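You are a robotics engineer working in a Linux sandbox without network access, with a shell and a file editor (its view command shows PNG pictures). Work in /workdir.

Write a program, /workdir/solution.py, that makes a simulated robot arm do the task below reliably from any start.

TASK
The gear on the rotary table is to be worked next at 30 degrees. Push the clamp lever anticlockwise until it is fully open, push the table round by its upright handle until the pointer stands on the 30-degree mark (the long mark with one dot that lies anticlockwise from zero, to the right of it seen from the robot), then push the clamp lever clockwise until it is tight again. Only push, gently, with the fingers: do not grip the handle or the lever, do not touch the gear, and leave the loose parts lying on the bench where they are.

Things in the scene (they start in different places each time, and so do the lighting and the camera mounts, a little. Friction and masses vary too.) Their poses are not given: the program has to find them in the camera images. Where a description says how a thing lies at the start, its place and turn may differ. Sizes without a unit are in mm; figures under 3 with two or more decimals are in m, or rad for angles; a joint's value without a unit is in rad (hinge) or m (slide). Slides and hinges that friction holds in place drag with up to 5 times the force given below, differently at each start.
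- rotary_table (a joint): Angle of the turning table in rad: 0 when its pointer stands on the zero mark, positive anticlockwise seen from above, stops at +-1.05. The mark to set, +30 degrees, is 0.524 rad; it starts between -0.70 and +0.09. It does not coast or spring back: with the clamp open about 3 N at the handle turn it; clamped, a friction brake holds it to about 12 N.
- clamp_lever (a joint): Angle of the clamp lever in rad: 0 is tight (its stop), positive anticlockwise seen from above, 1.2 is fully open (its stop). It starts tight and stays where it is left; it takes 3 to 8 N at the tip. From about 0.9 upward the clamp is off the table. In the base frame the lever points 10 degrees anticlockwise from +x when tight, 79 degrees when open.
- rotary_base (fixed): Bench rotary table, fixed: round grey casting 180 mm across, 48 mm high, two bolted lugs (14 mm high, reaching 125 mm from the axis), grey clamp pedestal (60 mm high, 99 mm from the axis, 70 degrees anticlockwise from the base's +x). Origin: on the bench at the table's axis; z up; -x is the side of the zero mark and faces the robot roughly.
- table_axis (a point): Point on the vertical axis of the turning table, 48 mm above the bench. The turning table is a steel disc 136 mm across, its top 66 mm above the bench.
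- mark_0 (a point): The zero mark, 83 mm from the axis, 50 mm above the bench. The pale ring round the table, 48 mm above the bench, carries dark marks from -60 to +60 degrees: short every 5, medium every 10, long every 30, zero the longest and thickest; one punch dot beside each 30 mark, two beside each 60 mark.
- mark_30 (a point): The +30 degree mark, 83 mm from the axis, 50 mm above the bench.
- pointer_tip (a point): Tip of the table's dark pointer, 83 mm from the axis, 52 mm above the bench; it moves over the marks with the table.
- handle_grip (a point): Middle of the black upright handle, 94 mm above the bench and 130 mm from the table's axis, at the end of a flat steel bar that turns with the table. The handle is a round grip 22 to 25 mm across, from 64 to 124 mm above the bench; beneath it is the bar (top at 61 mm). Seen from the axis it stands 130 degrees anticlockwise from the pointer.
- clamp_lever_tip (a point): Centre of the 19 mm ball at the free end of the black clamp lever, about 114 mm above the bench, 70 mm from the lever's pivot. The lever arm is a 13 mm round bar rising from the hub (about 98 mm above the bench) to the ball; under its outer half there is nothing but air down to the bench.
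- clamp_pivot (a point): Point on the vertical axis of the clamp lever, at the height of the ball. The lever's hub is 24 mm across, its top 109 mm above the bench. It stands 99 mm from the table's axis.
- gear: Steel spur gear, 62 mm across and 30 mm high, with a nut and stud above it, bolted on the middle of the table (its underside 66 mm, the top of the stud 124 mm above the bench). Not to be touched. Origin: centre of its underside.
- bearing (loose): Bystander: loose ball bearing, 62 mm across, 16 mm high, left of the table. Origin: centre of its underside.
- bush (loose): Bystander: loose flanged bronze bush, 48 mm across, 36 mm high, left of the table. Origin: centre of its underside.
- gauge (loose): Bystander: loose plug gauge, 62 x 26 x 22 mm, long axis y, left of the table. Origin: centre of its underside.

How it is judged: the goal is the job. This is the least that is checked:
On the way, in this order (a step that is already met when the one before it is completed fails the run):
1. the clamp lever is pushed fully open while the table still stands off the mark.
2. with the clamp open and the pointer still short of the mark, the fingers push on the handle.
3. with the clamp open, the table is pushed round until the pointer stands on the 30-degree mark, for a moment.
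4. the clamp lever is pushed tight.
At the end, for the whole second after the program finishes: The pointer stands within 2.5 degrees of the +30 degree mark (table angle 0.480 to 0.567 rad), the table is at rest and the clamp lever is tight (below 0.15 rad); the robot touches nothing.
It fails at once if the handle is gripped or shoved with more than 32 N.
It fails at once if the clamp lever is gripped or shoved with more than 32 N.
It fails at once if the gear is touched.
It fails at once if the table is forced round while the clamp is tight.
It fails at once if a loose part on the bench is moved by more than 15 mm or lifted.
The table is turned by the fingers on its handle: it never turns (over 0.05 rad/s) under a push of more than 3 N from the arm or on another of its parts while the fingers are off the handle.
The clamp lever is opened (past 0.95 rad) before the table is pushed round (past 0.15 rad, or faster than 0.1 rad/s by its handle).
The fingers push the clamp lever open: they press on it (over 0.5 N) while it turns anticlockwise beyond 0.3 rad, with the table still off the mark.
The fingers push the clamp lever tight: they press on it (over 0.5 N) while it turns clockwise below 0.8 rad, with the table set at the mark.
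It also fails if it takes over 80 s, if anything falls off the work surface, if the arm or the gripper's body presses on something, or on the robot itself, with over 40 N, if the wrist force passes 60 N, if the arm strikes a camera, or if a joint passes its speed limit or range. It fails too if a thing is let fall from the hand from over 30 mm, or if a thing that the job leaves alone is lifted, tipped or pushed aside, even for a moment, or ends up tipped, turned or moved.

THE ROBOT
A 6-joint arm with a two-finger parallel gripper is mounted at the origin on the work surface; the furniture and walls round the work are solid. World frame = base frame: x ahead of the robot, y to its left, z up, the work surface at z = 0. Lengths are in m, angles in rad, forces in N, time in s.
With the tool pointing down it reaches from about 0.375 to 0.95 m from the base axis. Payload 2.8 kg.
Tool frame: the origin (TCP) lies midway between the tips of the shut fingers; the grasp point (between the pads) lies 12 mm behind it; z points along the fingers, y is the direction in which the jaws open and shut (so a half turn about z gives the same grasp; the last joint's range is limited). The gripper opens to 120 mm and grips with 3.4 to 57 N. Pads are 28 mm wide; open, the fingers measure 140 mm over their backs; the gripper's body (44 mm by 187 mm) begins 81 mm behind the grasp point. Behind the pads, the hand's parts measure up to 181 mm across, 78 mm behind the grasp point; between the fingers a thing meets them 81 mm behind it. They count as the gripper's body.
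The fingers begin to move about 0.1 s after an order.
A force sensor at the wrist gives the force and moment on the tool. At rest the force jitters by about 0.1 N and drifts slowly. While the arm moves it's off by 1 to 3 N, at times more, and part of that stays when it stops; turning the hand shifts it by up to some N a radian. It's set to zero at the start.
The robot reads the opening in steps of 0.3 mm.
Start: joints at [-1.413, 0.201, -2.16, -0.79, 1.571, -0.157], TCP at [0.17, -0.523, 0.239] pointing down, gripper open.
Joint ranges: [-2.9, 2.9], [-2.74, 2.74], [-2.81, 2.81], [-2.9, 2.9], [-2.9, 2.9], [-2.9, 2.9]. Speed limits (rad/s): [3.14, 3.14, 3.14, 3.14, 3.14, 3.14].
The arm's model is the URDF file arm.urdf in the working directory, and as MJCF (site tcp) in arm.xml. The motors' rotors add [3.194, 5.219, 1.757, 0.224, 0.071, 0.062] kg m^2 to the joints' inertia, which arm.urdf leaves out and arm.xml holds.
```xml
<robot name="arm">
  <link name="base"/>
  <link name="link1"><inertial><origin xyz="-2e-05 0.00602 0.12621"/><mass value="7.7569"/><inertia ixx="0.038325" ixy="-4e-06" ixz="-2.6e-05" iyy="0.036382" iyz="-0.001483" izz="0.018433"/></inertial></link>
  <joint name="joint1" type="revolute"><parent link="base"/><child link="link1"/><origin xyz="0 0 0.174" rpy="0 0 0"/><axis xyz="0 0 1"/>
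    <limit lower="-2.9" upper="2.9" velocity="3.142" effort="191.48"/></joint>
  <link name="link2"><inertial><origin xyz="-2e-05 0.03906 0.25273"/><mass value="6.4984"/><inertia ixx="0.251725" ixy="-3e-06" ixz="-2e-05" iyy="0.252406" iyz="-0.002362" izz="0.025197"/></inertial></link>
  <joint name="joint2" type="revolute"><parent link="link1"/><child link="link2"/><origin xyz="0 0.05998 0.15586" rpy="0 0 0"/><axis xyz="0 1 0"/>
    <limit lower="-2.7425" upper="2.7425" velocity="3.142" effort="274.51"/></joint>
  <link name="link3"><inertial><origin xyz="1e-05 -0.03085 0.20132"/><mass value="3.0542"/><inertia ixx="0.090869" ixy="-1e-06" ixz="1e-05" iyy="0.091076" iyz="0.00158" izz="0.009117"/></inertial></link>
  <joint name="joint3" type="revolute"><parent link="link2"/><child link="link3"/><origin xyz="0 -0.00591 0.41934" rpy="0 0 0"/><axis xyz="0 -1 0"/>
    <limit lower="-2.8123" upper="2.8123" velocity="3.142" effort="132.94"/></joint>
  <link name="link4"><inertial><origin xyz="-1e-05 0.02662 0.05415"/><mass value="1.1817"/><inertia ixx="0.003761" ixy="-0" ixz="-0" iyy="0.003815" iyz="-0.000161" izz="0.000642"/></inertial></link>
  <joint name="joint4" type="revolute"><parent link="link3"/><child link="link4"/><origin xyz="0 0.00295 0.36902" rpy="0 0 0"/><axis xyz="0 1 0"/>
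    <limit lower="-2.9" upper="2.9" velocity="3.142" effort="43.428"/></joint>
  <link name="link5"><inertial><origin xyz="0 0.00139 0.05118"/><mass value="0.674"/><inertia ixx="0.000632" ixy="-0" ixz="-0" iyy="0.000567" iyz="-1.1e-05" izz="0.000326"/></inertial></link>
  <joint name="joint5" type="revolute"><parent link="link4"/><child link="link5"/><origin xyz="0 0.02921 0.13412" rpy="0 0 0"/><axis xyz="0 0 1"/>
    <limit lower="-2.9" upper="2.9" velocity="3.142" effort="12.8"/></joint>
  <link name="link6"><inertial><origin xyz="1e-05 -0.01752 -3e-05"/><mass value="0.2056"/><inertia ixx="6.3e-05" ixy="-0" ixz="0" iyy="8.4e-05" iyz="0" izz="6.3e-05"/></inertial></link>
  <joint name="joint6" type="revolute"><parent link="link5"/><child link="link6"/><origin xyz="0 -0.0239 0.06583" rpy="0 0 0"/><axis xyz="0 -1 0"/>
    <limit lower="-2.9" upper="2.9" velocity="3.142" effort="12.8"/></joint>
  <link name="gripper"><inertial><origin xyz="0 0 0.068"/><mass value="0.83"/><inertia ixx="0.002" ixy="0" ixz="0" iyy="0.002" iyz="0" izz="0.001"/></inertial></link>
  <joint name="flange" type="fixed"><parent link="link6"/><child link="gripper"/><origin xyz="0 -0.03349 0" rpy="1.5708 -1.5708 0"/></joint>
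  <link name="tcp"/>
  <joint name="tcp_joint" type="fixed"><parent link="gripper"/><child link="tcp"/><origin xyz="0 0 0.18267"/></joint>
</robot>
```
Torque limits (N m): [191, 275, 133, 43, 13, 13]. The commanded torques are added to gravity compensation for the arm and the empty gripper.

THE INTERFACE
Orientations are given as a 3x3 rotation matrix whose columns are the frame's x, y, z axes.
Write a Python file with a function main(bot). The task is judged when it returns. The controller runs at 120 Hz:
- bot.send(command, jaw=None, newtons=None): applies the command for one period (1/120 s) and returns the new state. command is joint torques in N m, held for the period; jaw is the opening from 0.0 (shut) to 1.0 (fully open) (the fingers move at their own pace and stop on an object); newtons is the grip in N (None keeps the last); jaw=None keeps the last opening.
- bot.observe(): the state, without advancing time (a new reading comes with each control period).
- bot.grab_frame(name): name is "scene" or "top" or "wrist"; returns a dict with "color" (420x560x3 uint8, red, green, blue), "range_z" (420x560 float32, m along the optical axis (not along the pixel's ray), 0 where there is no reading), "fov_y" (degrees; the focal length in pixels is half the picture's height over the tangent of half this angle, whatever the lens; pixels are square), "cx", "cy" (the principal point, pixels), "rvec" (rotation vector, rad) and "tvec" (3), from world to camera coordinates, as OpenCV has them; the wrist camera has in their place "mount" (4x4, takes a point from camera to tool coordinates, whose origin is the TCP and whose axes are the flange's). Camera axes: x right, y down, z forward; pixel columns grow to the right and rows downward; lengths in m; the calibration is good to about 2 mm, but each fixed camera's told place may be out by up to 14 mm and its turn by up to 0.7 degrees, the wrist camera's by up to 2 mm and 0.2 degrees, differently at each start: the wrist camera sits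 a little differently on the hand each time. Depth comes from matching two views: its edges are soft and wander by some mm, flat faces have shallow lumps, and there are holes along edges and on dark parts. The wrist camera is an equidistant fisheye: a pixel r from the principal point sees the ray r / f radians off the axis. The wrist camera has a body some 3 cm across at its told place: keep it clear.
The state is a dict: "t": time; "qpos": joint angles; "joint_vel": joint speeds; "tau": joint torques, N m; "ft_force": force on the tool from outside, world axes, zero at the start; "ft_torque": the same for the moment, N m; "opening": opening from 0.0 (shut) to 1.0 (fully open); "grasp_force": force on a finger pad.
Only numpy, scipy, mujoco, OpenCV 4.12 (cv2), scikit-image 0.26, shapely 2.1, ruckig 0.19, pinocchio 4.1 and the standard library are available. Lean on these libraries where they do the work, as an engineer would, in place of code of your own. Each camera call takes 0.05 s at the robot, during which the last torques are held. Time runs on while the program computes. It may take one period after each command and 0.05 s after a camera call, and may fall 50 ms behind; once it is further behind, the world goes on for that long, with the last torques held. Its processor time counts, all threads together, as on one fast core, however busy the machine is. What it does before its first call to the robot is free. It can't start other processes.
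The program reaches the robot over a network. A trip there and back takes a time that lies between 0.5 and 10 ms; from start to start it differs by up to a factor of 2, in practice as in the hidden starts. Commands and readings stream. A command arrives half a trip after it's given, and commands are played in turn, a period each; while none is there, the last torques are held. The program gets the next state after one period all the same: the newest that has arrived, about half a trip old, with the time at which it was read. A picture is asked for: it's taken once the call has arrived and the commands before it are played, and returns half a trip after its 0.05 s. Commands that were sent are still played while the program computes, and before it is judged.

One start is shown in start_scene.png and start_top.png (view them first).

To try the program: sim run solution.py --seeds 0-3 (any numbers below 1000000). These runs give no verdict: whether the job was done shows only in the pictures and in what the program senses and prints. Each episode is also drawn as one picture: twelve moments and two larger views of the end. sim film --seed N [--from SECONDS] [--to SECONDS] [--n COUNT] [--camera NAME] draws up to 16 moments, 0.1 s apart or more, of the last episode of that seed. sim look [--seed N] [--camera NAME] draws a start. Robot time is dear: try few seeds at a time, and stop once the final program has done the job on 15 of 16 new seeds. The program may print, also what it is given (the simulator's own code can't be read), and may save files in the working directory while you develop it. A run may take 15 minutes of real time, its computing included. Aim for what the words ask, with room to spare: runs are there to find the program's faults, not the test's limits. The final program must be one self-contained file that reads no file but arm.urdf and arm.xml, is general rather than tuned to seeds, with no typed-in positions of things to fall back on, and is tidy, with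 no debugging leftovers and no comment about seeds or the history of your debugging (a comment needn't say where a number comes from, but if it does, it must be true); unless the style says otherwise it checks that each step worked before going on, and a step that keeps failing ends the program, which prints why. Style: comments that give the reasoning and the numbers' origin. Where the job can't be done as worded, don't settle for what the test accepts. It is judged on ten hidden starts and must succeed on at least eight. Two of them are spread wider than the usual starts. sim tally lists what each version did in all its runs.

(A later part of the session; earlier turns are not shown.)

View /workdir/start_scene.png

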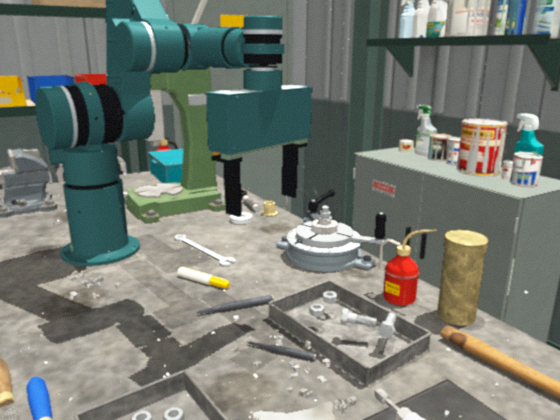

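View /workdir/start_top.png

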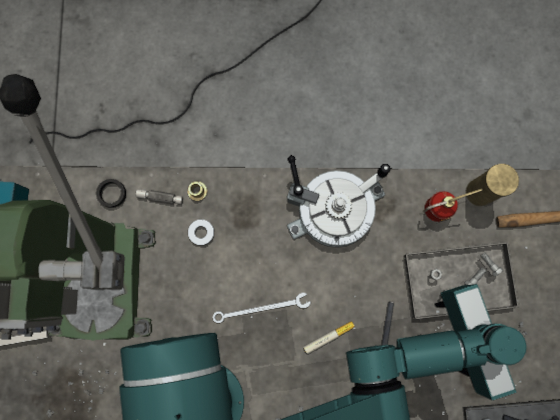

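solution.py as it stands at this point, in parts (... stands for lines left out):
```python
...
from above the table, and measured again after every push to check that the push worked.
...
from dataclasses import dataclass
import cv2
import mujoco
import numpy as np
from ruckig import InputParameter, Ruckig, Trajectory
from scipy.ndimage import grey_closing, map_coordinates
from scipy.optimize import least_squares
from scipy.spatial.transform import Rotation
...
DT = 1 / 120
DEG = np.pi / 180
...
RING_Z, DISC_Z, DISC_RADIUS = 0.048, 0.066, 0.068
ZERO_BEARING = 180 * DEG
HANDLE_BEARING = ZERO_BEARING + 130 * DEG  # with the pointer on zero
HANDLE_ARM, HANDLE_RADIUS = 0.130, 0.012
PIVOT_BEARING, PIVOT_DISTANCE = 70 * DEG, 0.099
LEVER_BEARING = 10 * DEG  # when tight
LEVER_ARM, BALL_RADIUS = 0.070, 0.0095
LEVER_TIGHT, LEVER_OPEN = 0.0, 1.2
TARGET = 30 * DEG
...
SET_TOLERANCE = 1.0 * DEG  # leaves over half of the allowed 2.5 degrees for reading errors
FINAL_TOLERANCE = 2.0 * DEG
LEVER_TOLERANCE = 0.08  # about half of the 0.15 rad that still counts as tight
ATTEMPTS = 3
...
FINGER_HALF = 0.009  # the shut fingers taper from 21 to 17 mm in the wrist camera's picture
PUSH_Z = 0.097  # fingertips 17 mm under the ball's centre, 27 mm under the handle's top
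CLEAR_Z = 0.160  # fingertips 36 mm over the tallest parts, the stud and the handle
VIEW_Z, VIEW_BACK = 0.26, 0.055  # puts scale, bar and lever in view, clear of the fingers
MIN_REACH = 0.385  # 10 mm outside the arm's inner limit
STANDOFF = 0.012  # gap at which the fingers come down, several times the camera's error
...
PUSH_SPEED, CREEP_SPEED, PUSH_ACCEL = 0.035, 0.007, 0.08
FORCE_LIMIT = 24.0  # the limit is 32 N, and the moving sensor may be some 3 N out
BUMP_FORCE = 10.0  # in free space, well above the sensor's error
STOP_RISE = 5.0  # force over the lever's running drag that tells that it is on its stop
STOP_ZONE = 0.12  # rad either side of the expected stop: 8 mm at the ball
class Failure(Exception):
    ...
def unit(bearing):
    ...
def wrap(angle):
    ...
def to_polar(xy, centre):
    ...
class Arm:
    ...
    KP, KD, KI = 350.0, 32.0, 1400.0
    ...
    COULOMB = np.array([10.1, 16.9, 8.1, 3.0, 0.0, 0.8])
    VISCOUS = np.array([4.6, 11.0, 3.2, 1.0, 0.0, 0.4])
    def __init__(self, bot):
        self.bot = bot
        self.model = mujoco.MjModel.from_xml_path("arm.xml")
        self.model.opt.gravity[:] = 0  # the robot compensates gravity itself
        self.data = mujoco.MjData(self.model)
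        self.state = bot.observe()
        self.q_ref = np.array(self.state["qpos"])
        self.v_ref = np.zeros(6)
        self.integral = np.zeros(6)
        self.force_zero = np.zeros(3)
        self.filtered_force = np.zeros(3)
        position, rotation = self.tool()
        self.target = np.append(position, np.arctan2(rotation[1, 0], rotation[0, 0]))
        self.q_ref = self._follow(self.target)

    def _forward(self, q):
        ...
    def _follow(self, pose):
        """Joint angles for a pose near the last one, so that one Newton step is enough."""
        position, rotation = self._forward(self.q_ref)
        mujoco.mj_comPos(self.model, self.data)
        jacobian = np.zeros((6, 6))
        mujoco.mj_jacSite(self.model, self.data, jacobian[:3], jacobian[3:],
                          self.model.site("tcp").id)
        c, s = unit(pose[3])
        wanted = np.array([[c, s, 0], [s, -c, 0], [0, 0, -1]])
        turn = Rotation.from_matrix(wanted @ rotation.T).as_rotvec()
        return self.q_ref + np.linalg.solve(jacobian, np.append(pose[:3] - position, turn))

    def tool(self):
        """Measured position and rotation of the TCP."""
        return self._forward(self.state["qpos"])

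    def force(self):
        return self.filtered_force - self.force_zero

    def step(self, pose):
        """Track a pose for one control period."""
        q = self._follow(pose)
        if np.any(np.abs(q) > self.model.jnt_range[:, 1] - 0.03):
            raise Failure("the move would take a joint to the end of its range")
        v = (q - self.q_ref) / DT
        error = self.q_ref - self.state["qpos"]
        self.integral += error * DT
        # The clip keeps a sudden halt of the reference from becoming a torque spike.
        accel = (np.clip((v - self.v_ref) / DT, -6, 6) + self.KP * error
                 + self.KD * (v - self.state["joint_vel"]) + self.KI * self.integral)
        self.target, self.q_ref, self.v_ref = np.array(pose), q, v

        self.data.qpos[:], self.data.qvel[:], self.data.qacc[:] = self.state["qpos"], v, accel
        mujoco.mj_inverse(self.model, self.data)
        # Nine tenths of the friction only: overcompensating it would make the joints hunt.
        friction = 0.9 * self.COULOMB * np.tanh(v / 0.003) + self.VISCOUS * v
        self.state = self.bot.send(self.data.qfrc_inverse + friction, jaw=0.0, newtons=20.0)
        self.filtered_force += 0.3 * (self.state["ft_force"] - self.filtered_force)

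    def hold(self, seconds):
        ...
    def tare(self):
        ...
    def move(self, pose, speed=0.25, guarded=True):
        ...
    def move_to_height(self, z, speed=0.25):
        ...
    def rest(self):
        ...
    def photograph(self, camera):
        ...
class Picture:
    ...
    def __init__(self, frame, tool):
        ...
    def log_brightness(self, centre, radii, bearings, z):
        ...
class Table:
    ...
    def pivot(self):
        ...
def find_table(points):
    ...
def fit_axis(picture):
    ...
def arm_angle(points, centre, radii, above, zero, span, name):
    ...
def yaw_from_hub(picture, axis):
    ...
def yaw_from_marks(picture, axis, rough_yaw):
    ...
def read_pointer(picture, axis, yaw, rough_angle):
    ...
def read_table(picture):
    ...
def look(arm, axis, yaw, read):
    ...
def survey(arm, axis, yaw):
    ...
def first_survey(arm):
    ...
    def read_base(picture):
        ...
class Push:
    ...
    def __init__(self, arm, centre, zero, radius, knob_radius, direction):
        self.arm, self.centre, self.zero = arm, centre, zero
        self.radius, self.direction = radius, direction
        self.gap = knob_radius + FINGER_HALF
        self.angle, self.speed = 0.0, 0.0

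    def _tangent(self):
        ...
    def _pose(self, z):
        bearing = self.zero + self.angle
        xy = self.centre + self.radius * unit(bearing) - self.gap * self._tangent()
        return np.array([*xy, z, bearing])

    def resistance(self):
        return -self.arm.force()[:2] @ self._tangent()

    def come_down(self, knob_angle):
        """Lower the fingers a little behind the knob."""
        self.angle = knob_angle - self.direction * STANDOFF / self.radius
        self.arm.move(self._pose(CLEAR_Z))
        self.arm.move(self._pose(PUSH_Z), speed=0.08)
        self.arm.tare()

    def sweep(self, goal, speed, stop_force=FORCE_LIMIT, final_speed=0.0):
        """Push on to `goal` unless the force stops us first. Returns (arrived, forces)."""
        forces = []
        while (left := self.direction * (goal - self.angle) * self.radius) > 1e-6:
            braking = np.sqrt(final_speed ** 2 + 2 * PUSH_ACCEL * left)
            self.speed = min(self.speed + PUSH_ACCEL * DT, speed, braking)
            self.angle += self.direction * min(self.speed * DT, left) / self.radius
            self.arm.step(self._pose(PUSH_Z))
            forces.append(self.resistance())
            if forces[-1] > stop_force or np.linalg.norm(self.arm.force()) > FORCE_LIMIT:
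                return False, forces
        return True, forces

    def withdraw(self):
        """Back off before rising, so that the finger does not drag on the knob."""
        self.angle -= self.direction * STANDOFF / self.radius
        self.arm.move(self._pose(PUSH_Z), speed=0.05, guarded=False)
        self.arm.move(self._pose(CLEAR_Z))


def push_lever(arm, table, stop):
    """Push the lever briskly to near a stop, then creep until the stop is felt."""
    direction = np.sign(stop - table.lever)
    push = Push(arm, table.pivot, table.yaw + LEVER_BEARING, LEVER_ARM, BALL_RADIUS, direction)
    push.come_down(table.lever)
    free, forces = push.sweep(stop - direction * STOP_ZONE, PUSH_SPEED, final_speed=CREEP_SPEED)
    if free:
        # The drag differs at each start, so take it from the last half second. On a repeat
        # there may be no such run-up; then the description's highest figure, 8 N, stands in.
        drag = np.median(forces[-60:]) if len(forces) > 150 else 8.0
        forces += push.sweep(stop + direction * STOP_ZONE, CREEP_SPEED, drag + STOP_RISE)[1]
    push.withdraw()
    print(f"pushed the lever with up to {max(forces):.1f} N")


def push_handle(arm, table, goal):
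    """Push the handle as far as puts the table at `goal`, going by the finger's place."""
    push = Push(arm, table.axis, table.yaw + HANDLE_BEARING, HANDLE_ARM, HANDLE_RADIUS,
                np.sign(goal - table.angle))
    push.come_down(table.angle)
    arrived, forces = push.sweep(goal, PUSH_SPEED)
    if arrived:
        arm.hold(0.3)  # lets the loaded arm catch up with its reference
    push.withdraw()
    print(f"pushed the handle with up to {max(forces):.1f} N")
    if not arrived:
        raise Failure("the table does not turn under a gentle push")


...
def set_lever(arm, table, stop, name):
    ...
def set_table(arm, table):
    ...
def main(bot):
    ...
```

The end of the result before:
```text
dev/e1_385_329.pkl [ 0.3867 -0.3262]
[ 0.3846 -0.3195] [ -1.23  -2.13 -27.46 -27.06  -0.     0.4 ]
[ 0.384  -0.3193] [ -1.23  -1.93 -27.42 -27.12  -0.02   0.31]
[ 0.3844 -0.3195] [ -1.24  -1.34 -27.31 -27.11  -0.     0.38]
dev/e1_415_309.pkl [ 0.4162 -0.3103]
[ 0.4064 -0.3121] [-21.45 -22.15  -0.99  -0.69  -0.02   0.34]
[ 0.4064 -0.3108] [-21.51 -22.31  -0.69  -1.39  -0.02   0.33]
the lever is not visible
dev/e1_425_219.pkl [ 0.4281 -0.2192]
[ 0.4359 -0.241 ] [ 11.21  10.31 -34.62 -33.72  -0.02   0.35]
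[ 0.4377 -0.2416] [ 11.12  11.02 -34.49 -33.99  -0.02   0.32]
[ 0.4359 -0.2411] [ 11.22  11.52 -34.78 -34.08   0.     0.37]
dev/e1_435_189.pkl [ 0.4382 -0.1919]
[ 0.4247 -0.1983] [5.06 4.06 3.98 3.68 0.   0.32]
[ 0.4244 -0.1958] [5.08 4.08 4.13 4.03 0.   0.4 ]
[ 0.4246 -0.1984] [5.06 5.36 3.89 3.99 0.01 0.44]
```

```bash
cd /workdir; cat > dev/tail.py <<'E'

import pickle,time
_main=main
def main(bot):
    log=[];pics=[]
    st=Arm.step; ph=Arm.photograph
    cur={'p':None}
    def step(self,pose):
        st(self,pose); s=self.state; p=cur['p']; pos,R=self.tool()
        log.append(np.r_[s['t'],pose,pos,self.force(),(p.angle if p else 0),(p.resistance() if p else 0),s['qpos'],self.q_ref-s['qpos'],s['opening'],s['grasp_force'],
           (p._tangent()@(pos[:2]-pose[:2]) if p else 0)])
    def photo(self,c):
        self.rest(); f=self.bot.grab_frame(c); self.state=self.bot.observe(); pics.append((f,self.tool())); return Picture(f,self.tool())
    pi=Push.__init__
    def init(self,*a): pi(self,*a); cur['p']=self
    Arm.step=step;Arm.photograph=photo;Push.__init__=init
    try:_main(bot)
    finally:
        c=find_table(Picture(*pics[0]).points); n='dev/r_%d_%d.pkl'%(c[0]*1000,-c[1]*1000); print(n)
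        pickle.dump(dict(log=np.array(log),pics=pics),open('/workdir/'+n,'wb'))
E
cat solution.py dev/tail.py > dev/run.py; sim run dev/run.py --seeds 2-3
```

```text
seed 2: ran (15.54 s, 0.25 s of it while the program computed)
  peaks (forces smoothed over 0.04 s; joint_speed as a share of its limit): {'wrist_N': 11.56, 'joint_speed': 0.45}
  printed:
     3.0 s: pointer at 3.9 deg, lever at 0.01 rad
    pushed the lever with up to 9.1 N
    12.4 s: pointer at 4.0 deg, lever at 1.20 rad
    stopped: the move would take a joint to the end of its range
    dev/r_438_191.pkl
seed 3: ran (15.0 s, 0.17 s of it while the program computed)
  peaks (forces smoothed over 0.04 s; joint_speed as a share of its limit): {'wrist_N': 13.31, 'joint_speed': 0.45}
  printed:
     2.5 s: pointer at -27.7 deg, lever at 0.00 rad
    pushed the lever with up to 9.4 N
    12.1 s: pointer at -27.1 deg, lever at 1.20 rad
    stopped: the move would take a joint to the end of its range
    dev/r_385_325.pkl
seed 2 drawn, picture: /workdir/pics/film_7_2.png
seed 3 drawn, picture: /workdir/pics/film_7_3.png
2 run
```

```bash
cd /workdir; sed -i 's/^HANDLE_BEARING = .*/HANDLE_BEARING = -50 * DEG  # with the pointer on zero: 180 + 130 degrees, the short way round/' solution.py
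cat solution.py dev/tail.py > dev/run.py; sim run dev/run.py --seeds 2-3
cat > dev/pl.py <<'E'
import sys,pickle,numpy as np,cv2
ims=[]
for n in sys.argv[1:]:
    L=pickle.load(open(n,'rb'))['log']; im=np.full((520,1800,3),255,'u1'); x=L[:,0]/L[-1,0]*1790
    def pl(y,y0,k,c): cv2.polylines(im,[np.c_[x,y0-k*y].astype('i4')],False,c)
    for f in range(0,26,5): pl(x*0+f,220,8,(220,220,220))
    for f in range(-4,5,2): pl(x*0+f,340,20,(220,220,220))
    pl(np.linalg.norm(L[:,8:11],axis=1),220,8,(150,150,150)); pl(L[:,12],220,8,(0,0,255))
    for j,c in enumerate([(0,0,255),(0,160,0),(255,0,0)]): pl((L[:,5+j]-L[:,1+j])*1000,340,20,c)
    pl(L[:,27]*1000,340,20,(0,0,0)); pl(L[:,11],470,40,(0,0,0)); pl(L[:,3],520,300,(255,0,0))
    for t in range(0,int(L[-1,0]),2): cv2.putText(im,str(t),(int(t/L[-1,0]*1790),15),0,.4,(0,0,0))
    ims.append(im); print(n,L[:,13:19].min(0).round(2),L[:,13:19].max(0).round(2),np.abs(L[120:,19:25]).max(0).round(3),L[400:,25:27].max(0))
cv2.imwrite('dev/a.png',np.vstack(ims))
E
python dev/pl.py dev/r_*.pkl
```

View /workdir/dev/a.png

```text
seed 2: ran (31.3 s, 0.23 s of it while the program computed)
  peaks (forces smoothed over 0.04 s; joint_speed as a share of its limit): {'wrist_N': 15.29, 'joint_speed': 0.45}
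  printed:
     2.9 s: pointer at 3.9 deg, lever at -0.00 rad
    pushed the lever with up to 9.1 N
    12.3 s: pointer at 4.0 deg, lever at 1.20 rad
    pushed the handle with up to 10.2 N
    20.2 s: pointer at 30.2 deg, lever at 1.21 rad
    pushed the lever with up to 10.4 N
    29.9 s: pointer at 30.3 deg, lever at -0.02 rad
    done: the table is clamped at the 30-degree mark
    dev/r_438_191.pkl
seed 3: ran (33.47 s, 0.23 s of it while the program computed)
  peaks (forces smoothed over 0.04 s; joint_speed as a share of its limit): {'wrist_N': 12.91, 'joint_speed': 0.43}
  printed:
     2.4 s: pointer at -27.6 deg, lever at 0.00 rad
    pushed the lever with up to 9.9 N
    12.0 s: pointer at -27.3 deg, lever at 1.20 rad
    pushed the handle with up to 7.7 N
    22.3 s: pointer at 30.2 deg, lever at 1.19 rad
    pushed the lever with up to 10.1 N
    32.1 s: pointer at 30.5 deg, lever at -0.03 rad
    done: the table is clamped at the 30-degree mark
    dev/r_385_325.pkl
seed 2 drawn, picture: /workdir/pics/film_9_2.png
seed 3 drawn, picture: /workdir/pics/film_9_3.png
2 run
dev/r_385_325.pkl [-1.41 -0.05 -2.57 -1.47  1.55 -2.08] [-0.52  0.65 -1.99 -0.74  1.59  0.44] [0.005 0.003 0.005 0.031 0.023 0.008] [4.23051299e-03 5.73255122e+00]
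dev/r_438_191.pkl [-1.41 -0.15 -2.59 -1.48  1.55 -1.93] [-0.25  0.62 -2.08 -0.72  1.59  0.11] [0.005 0.004 0.005 0.015 0.024 0.012] [4.23051299e-03 6.08536541e+00]
```

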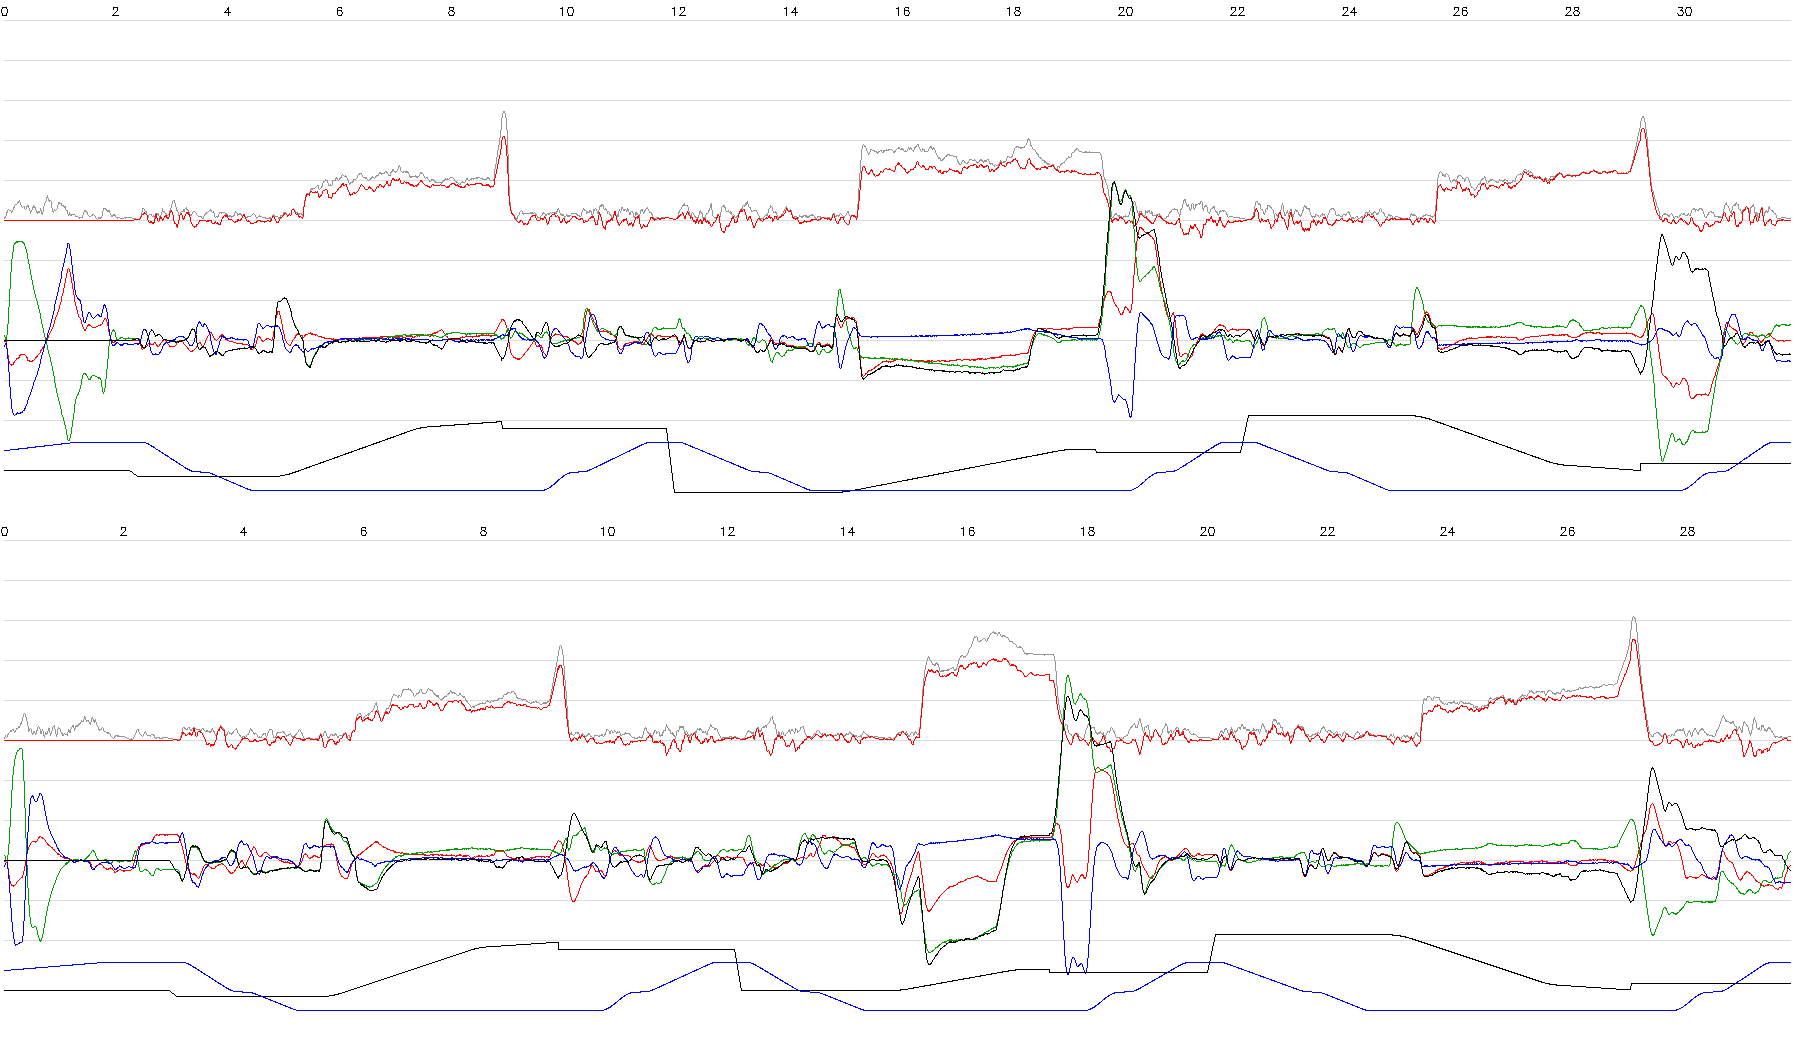

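```bash
cd /workdir; python - <<'E'
s=open('solution.py').read()
def rep(a,b):
    global s
    assert s.count(a)==1,a
    s=s.replace(a,b)
rep('''        self.data = mujoco.MjData(self.model)
''','''        self.data = mujoco.MjData(self.model)
        self.jacobian = np.zeros((6, 6))  # of the TCP, at the reference
''')
rep('''        jacobian = np.zeros((6, 6))
        mujoco.mj_jacSite(self.model, self.data, jacobian[:3], jacobian[3:],''','''        mujoco.mj_jacSite(self.model, self.data, self.jacobian[:3], self.jacobian[3:],''')
rep("np.linalg.solve(jacobian,","np.linalg.solve(self.jacobian,")
rep('''    def step(self, pose):
        """Track a pose for one control period."""''','''    def step(self, pose, load=(0.0, 0.0)):
        """Track a pose for one control period, pressing with the horizontal force `load`."""''')
rep('''        self.state = self.bot.send(self.data.qfrc_inverse + friction, jaw=0.0, newtons=20.0)
''','''        torque = self.data.qfrc_inverse + friction + self.jacobian[:2].T @ load
        self.state = self.bot.send(torque, jaw=0.0, newtons=20.0)
''')
rep("self.angle, self.speed = 0.0, 0.0","self.angle, self.speed, self.load = 0.0, 0.0, 0.0")
rep('''    def come_down(''','''    def _press(self):
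        """One period of pushing; returns the knob's resistance.

        The light wrist joints are soft and would give by several mm, so most of the resistance
        is fed forward. Smoothing it over 0.15 s keeps that loop from chattering.
        """
        self.arm.step(self._pose(PUSH_Z), self.load * self._tangent())
        resistance = self.resistance()
        self.load += (0.9 * max(resistance, 0.0) - self.load) * DT / 0.15
        return resistance

    def come_down(''')
rep('''            self.arm.step(self._pose(PUSH_Z))
            forces.append(self.resistance())
''','''            forces.append(self._press())
''')
rep('''    def withdraw(self):
        """Back off before rising, so that the finger does not drag on the knob."""
''','''    def settle(self):
        """Keep pressing for 0.3 s, while the arm catches up with its reference."""
        for _ in range(round(0.3 / DT)):
            self._press()

    def withdraw(self):
        """Back off before rising, so that the finger does not drag on the knob."""
        self.arm.integral[:] = 0  # what it has built up would go on pushing
''')
rep("        arm.hold(0.3)  # lets the loaded arm catch up with its reference\n","        push.settle()\n")
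open('solution.py','w').write(s)
E
sed -i 's/def step(self,pose):/def step(self,pose,*a):/; s/st(self,pose);/st(self,pose,*a);/' dev/tail.py; rm dev/r_*
cat solution.py dev/tail.py > dev/run.py; sim run dev/run.py --seeds 0-2;python dev/pl.py dev/r_*.pkl
```

View /workdir/dev/a.png

```text
seed 0: ran (31.91 s, 0.29 s of it while the program computed)
  peaks (forces smoothed over 0.04 s; joint_speed as a share of its limit): {'wrist_N': 12.14, 'joint_speed': 0.41}
  printed:
     3.0 s: pointer at -0.7 deg, lever at -0.02 rad
    pushed the lever with up to 9.7 N
    12.4 s: pointer at -0.7 deg, lever at 1.20 rad
    pushed the handle with up to 9.7 N
    20.5 s: pointer at 30.8 deg, lever at 1.19 rad
    pushed the lever with up to 11.5 N
    30.5 s: pointer at 30.5 deg, lever at -0.04 rad
    done: the table is clamped at the 30-degree mark
    dev/r_411_311.pkl
seed 1: ran (34.53 s, 0.17 s of it while the program computed)
  peaks (forces smoothed over 0.04 s; joint_speed as a share of its limit): {'wrist_N': 11.54, 'joint_speed': 0.43}
  printed:
     2.9 s: pointer at -34.6 deg, lever at -0.01 rad
    pushed the lever with up to 8.2 N
    12.3 s: pointer at -34.6 deg, lever at 1.20 rad
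    pushed the handle with up to 3.9 N
    23.1 s: pointer at 30.9 deg, lever at 1.20 rad
    pushed the lever with up to 10.1 N
    33.2 s: pointer at 30.8 deg, lever at -0.03 rad
    done: the table is clamped at the 30-degree mark
    dev/r_427_224.pkl
seed 2: ran (31.1 s, 0.17 s of it while the program computed)
  peaks (forces smoothed over 0.04 s; joint_speed as a share of its limit): {'wrist_N': 14.3, 'joint_speed': 0.45}
  printed:
     2.9 s: pointer at 3.9 deg, lever at -0.00 rad
    pushed the lever with up to 8.9 N
    12.2 s: pointer at 4.0 deg, lever at 1.20 rad
    pushed the handle with up to 10.0 N
    20.1 s: pointer at 30.4 deg, lever at 1.20 rad
    pushed the lever with up to 10.6 N
    29.7 s: pointer at 30.5 deg, lever at -0.01 rad
    done: the table is clamped at the 30-degree mark
    dev/r_438_191.pkl
seed 0 drawn, picture: /workdir/pics/film_12_0.png
seed 1 drawn, picture: /workdir/pics/film_12_1.png
seed 2 drawn, picture: /workdir/pics/film_12_2.png
3 run
dev/r_411_311.pkl [-1.41 -0.05 -2.39 -1.31  1.56 -1.66] [-0.49  0.66 -1.97 -0.73  1.58  0.39] [0.004 0.003 0.004 0.03  0.012 0.008] [4.23051299e-03 5.54285288e+00]
dev/r_427_224.pkl [-1.41 -0.12 -2.59 -1.48  1.57 -2.13] [-0.34  0.65 -2.   -0.73  1.58  0.52] [0.004 0.003 0.003 0.007 0.009 0.007] [4.23051299e-03 5.66868648e+00]
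dev/r_438_191.pkl [-1.41 -0.15 -2.59 -1.48  1.56 -1.92] [-0.25  0.61 -2.08 -0.72  1.58  0.11] [0.005 0.004 0.003 0.007 0.011 0.008] [4.23051299e-03 6.08796671e+00]
```

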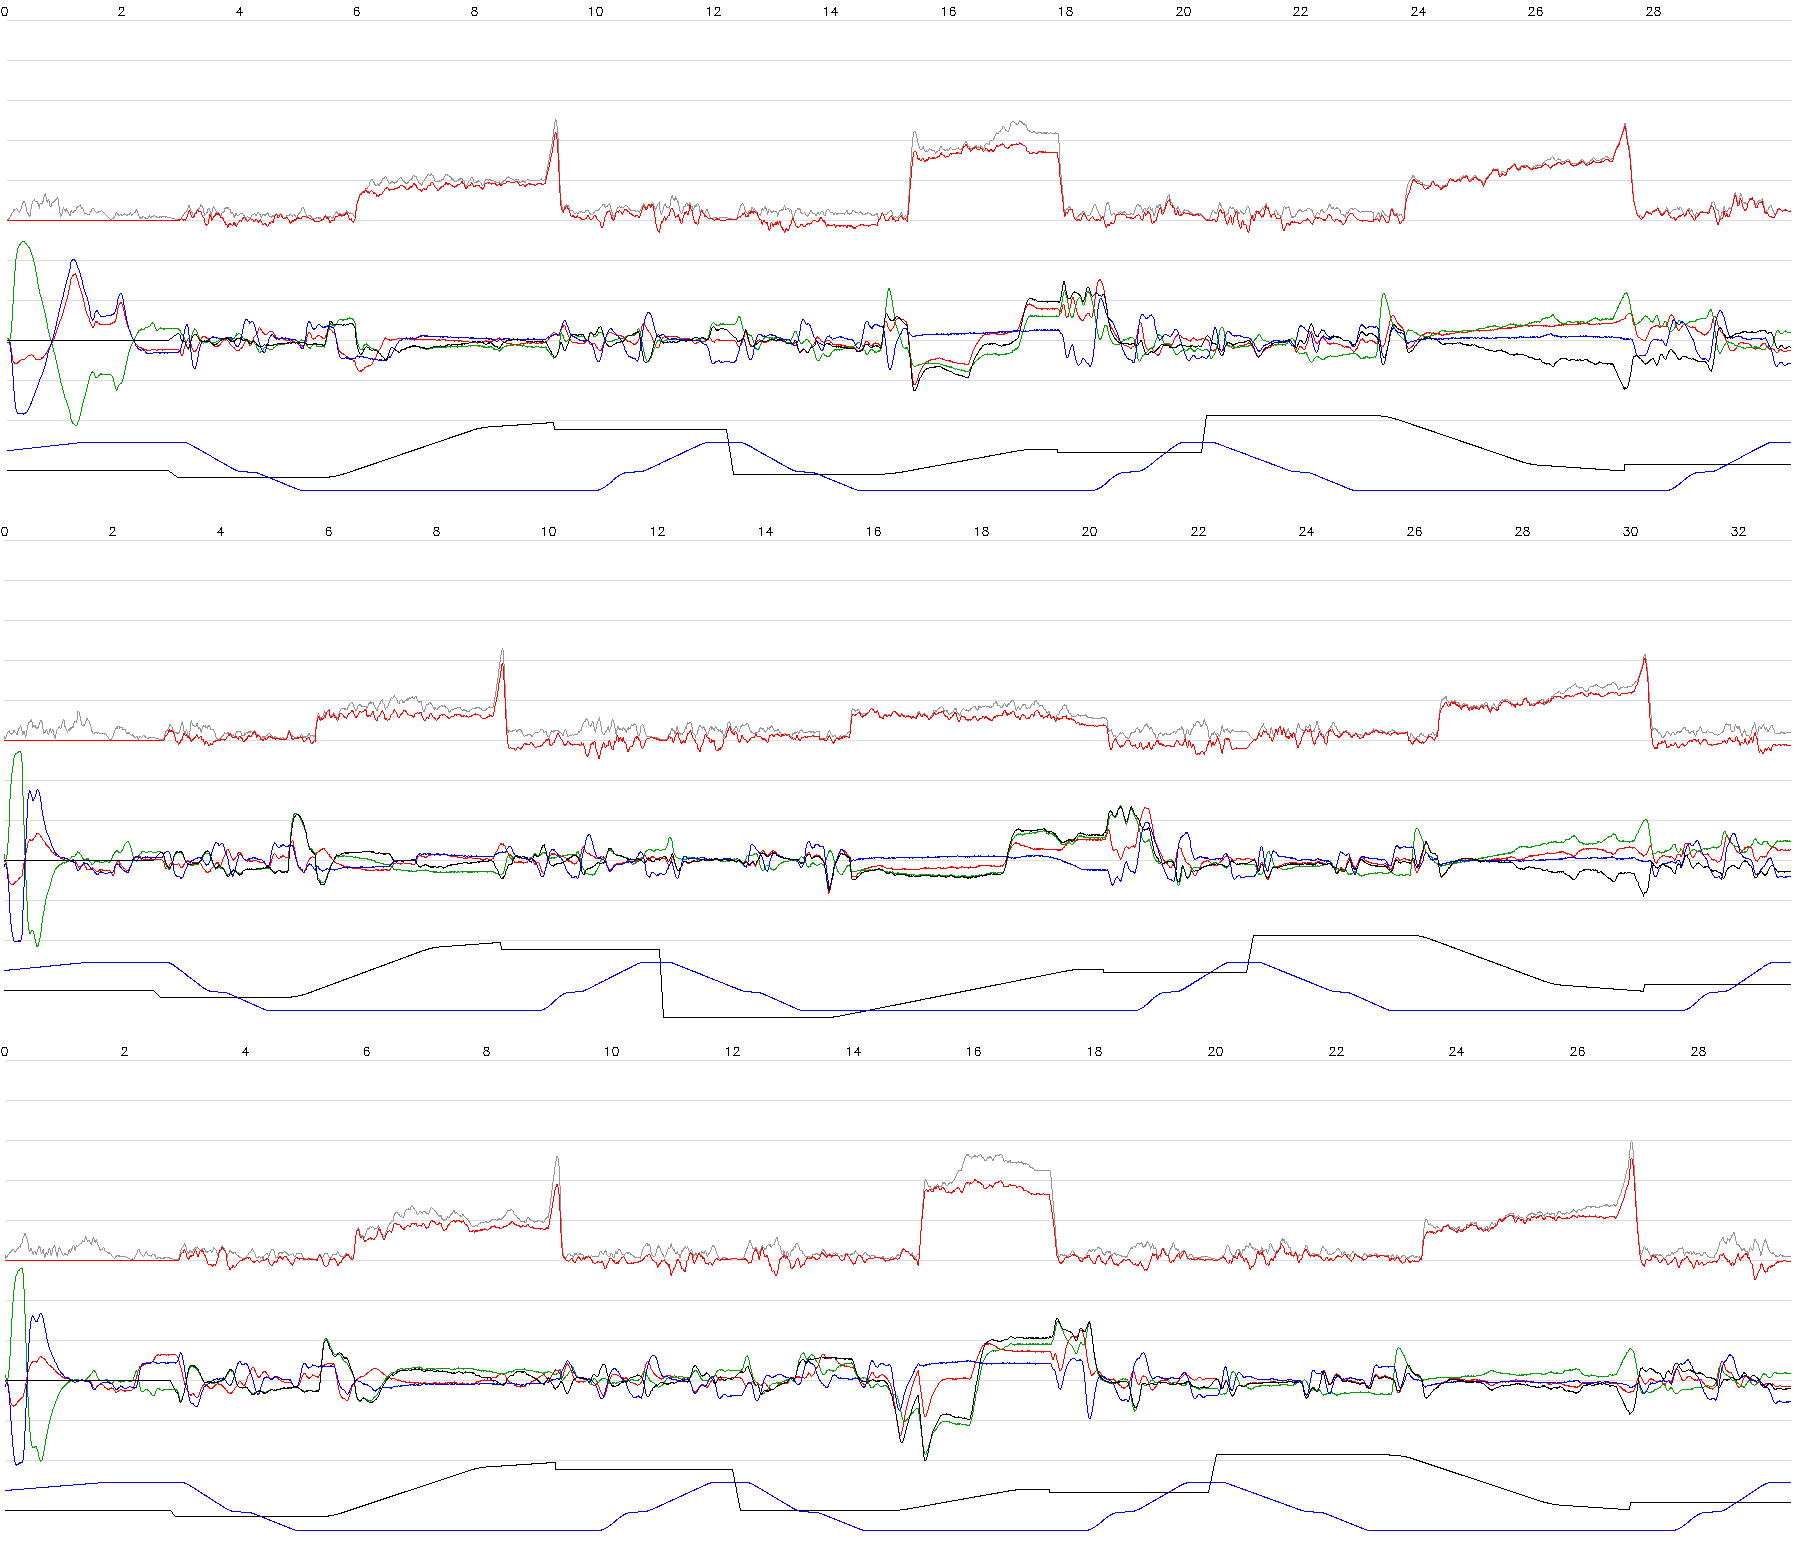

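```bash
cd /workdir; python - <<'E'
s=open('solution.py').read()
def rep(a,b):
    global s
    assert s.count(a)==1,a
    s=s.replace(a,b)
rep('''    def settle(self):
        """Keep pressing for 0.3 s, while the arm catches up with its reference."""
        for _ in range(round(0.3 / DT)):
            self._press()

''','')
rep("    if arrived:\n        push.settle()\n","")
rep('''        self.arm.step(self._pose(PUSH_Z), self.load''','''        self.arm.integral[4] = 0  # it would break joint 5 free of its friction with a jump
        self.arm.step(self._pose(PUSH_Z), self.load''')
rep('''    def _press(self):''','''    def _distance_left(self, goal):
        """Path still to go, by the finger's measured place rather than its reference."""
        lead = (self.arm.tool()[0] - self._pose(PUSH_Z)[:3])[:2] @ self._tangent()
        return self.direction * (goal - self.angle) * self.radius - lead

    def _press(self):''')
rep("while (left := self.direction * (goal - self.angle) * self.radius) > 1e-6:","while (left := self._distance_left(goal)) > 0:")
rep("min(self.speed * DT, left) / self.radius","self.speed * DT / self.radius")
rep("stop_force=FORCE_LIMIT, final_speed=0.0):","stop_force=FORCE_LIMIT):")
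rep('''        """Push on to `goal` unless the force stops us first. Returns (arrived, forces)."""
''','''        """Push on to `goal`, arriving at a creep, unless the force ends the push first.

        Returns whether it arrived, and the resistance in each period.
        """
''')
rep("np.sqrt(final_speed ** 2","np.sqrt(CREEP_SPEED ** 2")
rep(", PUSH_SPEED, final_speed=CREEP_SPEED)",", PUSH_SPEED)")
rep("""as far as puts the table at `goal`, going by the finger's place.""","""round until the finger's place says that the table is at `goal`.""")
open('solution.py','w').write(s)
E
rm dev/r_*
cat solution.py dev/tail.py > dev/run.py; sim run dev/run.py --seeds 4-7;python dev/pl.py dev/r_*.pkl
```

View /workdir/dev/a.png

```text
seed 4: ran (31.02 s, 0.17 s of it while the program computed)
  peaks (forces smoothed over 0.04 s; joint_speed as a share of its limit): {'wrist_N': 14.86, 'joint_speed': 0.43}
  printed:
     2.8 s: pointer at 3.9 deg, lever at 0.02 rad
    pushed the lever with up to 9.4 N
    12.3 s: pointer at 3.8 deg, lever at 1.21 rad
    pushed the handle with up to 9.4 N
    19.9 s: pointer at 30.4 deg, lever at 1.19 rad
    pushed the lever with up to 10.0 N
    29.7 s: pointer at 30.4 deg, lever at -0.03 rad
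    done: the table is clamped at the 30-degree mark
    dev/r_417_235.pkl
seed 5: ran (33.58 s, 0.33 s of it while the program computed)
  peaks (forces smoothed over 0.04 s; joint_speed as a share of its limit): {'wrist_N': 13.88, 'joint_speed': 0.4}
  printed:
     3.0 s: pointer at -22.8 deg, lever at 0.00 rad
    pushed the lever with up to 10.4 N
    12.9 s: pointer at -22.6 deg, lever at 1.21 rad
    pushed the handle with up to 9.3 N
    22.4 s: pointer at 30.0 deg, lever at 1.21 rad
    pushed the lever with up to 10.6 N
    32.2 s: pointer at 30.0 deg, lever at -0.01 rad
    done: the table is clamped at the 30-degree mark
    dev/r_423_280.pkl
seed 6: ran (34.12 s, 0.23 s of it while the program computed)
  peaks (forces smoothed over 0.04 s; joint_speed as a share of its limit): {'wrist_N': 15.15, 'joint_speed': 0.42}
  printed:
     2.7 s: pointer at -38.1 deg, lever at -0.01 rad
    pushed the lever with up to 9.7 N
    12.3 s: pointer at -38.3 deg, lever at 1.21 rad
    pushed the handle with up to 6.7 N
    22.9 s: pointer at 29.9 deg, lever at 1.21 rad
    pushed the lever with up to 10.7 N
    32.7 s: pointer at 29.9 deg, lever at -0.02 rad
    done: the table is clamped at the 30-degree mark
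    dev/r_432_317.pkl
seed 7: ran (30.72 s, 0.18 s of it while the program computed)
  peaks (forces smoothed over 0.04 s; joint_speed as a share of its limit): {'wrist_N': 12.55, 'joint_speed': 0.43}
  printed:
     2.7 s: pointer at 4.9 deg, lever at 0.03 rad
    pushed the lever with up to 9.3 N
    12.1 s: pointer at 5.1 deg, lever at 1.21 rad
    pushed the handle with up to 7.7 N
    19.5 s: pointer at 30.1 deg, lever at 1.19 rad
    pushed the lever with up to 10.9 N
    29.3 s: pointer at 30.1 deg, lever at -0.00 rad
    done: the table is clamped at the 30-degree mark
    dev/r_414_274.pkl
seed 4 drawn, picture: /workdir/pics/film_16_4.png
seed 5 drawn, picture: /workdir/pics/film_16_5.png
seed 6 drawn, picture: /workdir/pics/film_16_6.png
seed 7 drawn, picture: /workdir/pics/film_16_7.png
4 run
dev/r_414_274.pkl [-1.41 -0.1  -2.5  -1.41  1.56 -1.83] [-0.42  0.64 -2.02 -0.73  1.58  0.16] [0.005 0.004 0.004 0.034 0.01  0.008] [4.23051299e-03 5.80500662e+00]
dev/r_417_235.pkl [-1.41 -0.13 -2.48 -1.39  1.56 -1.79] [-0.34  0.64 -2.02 -0.73  1.58  0.21] [0.004 0.004 0.003 0.007 0.008 0.008] [4.23051299e-03 5.71330994e+00]
dev/r_423_280.pkl [-1.41 -0.05 -2.37 -1.28  1.56 -1.56] [-0.43  0.66 -1.98 -0.74  1.58  0.81] [0.005 0.003 0.004 0.032 0.011 0.008] [4.23051299e-03 5.82581341e+00]
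dev/r_432_317.pkl [-1.41  0.01 -2.4  -1.34  1.56 -1.89] [-0.47  0.69 -1.89 -0.74  1.58  0.79] [0.005 0.003 0.004 0.029 0.006 0.007] [4.23051299e-03 5.59138566e+00]
```

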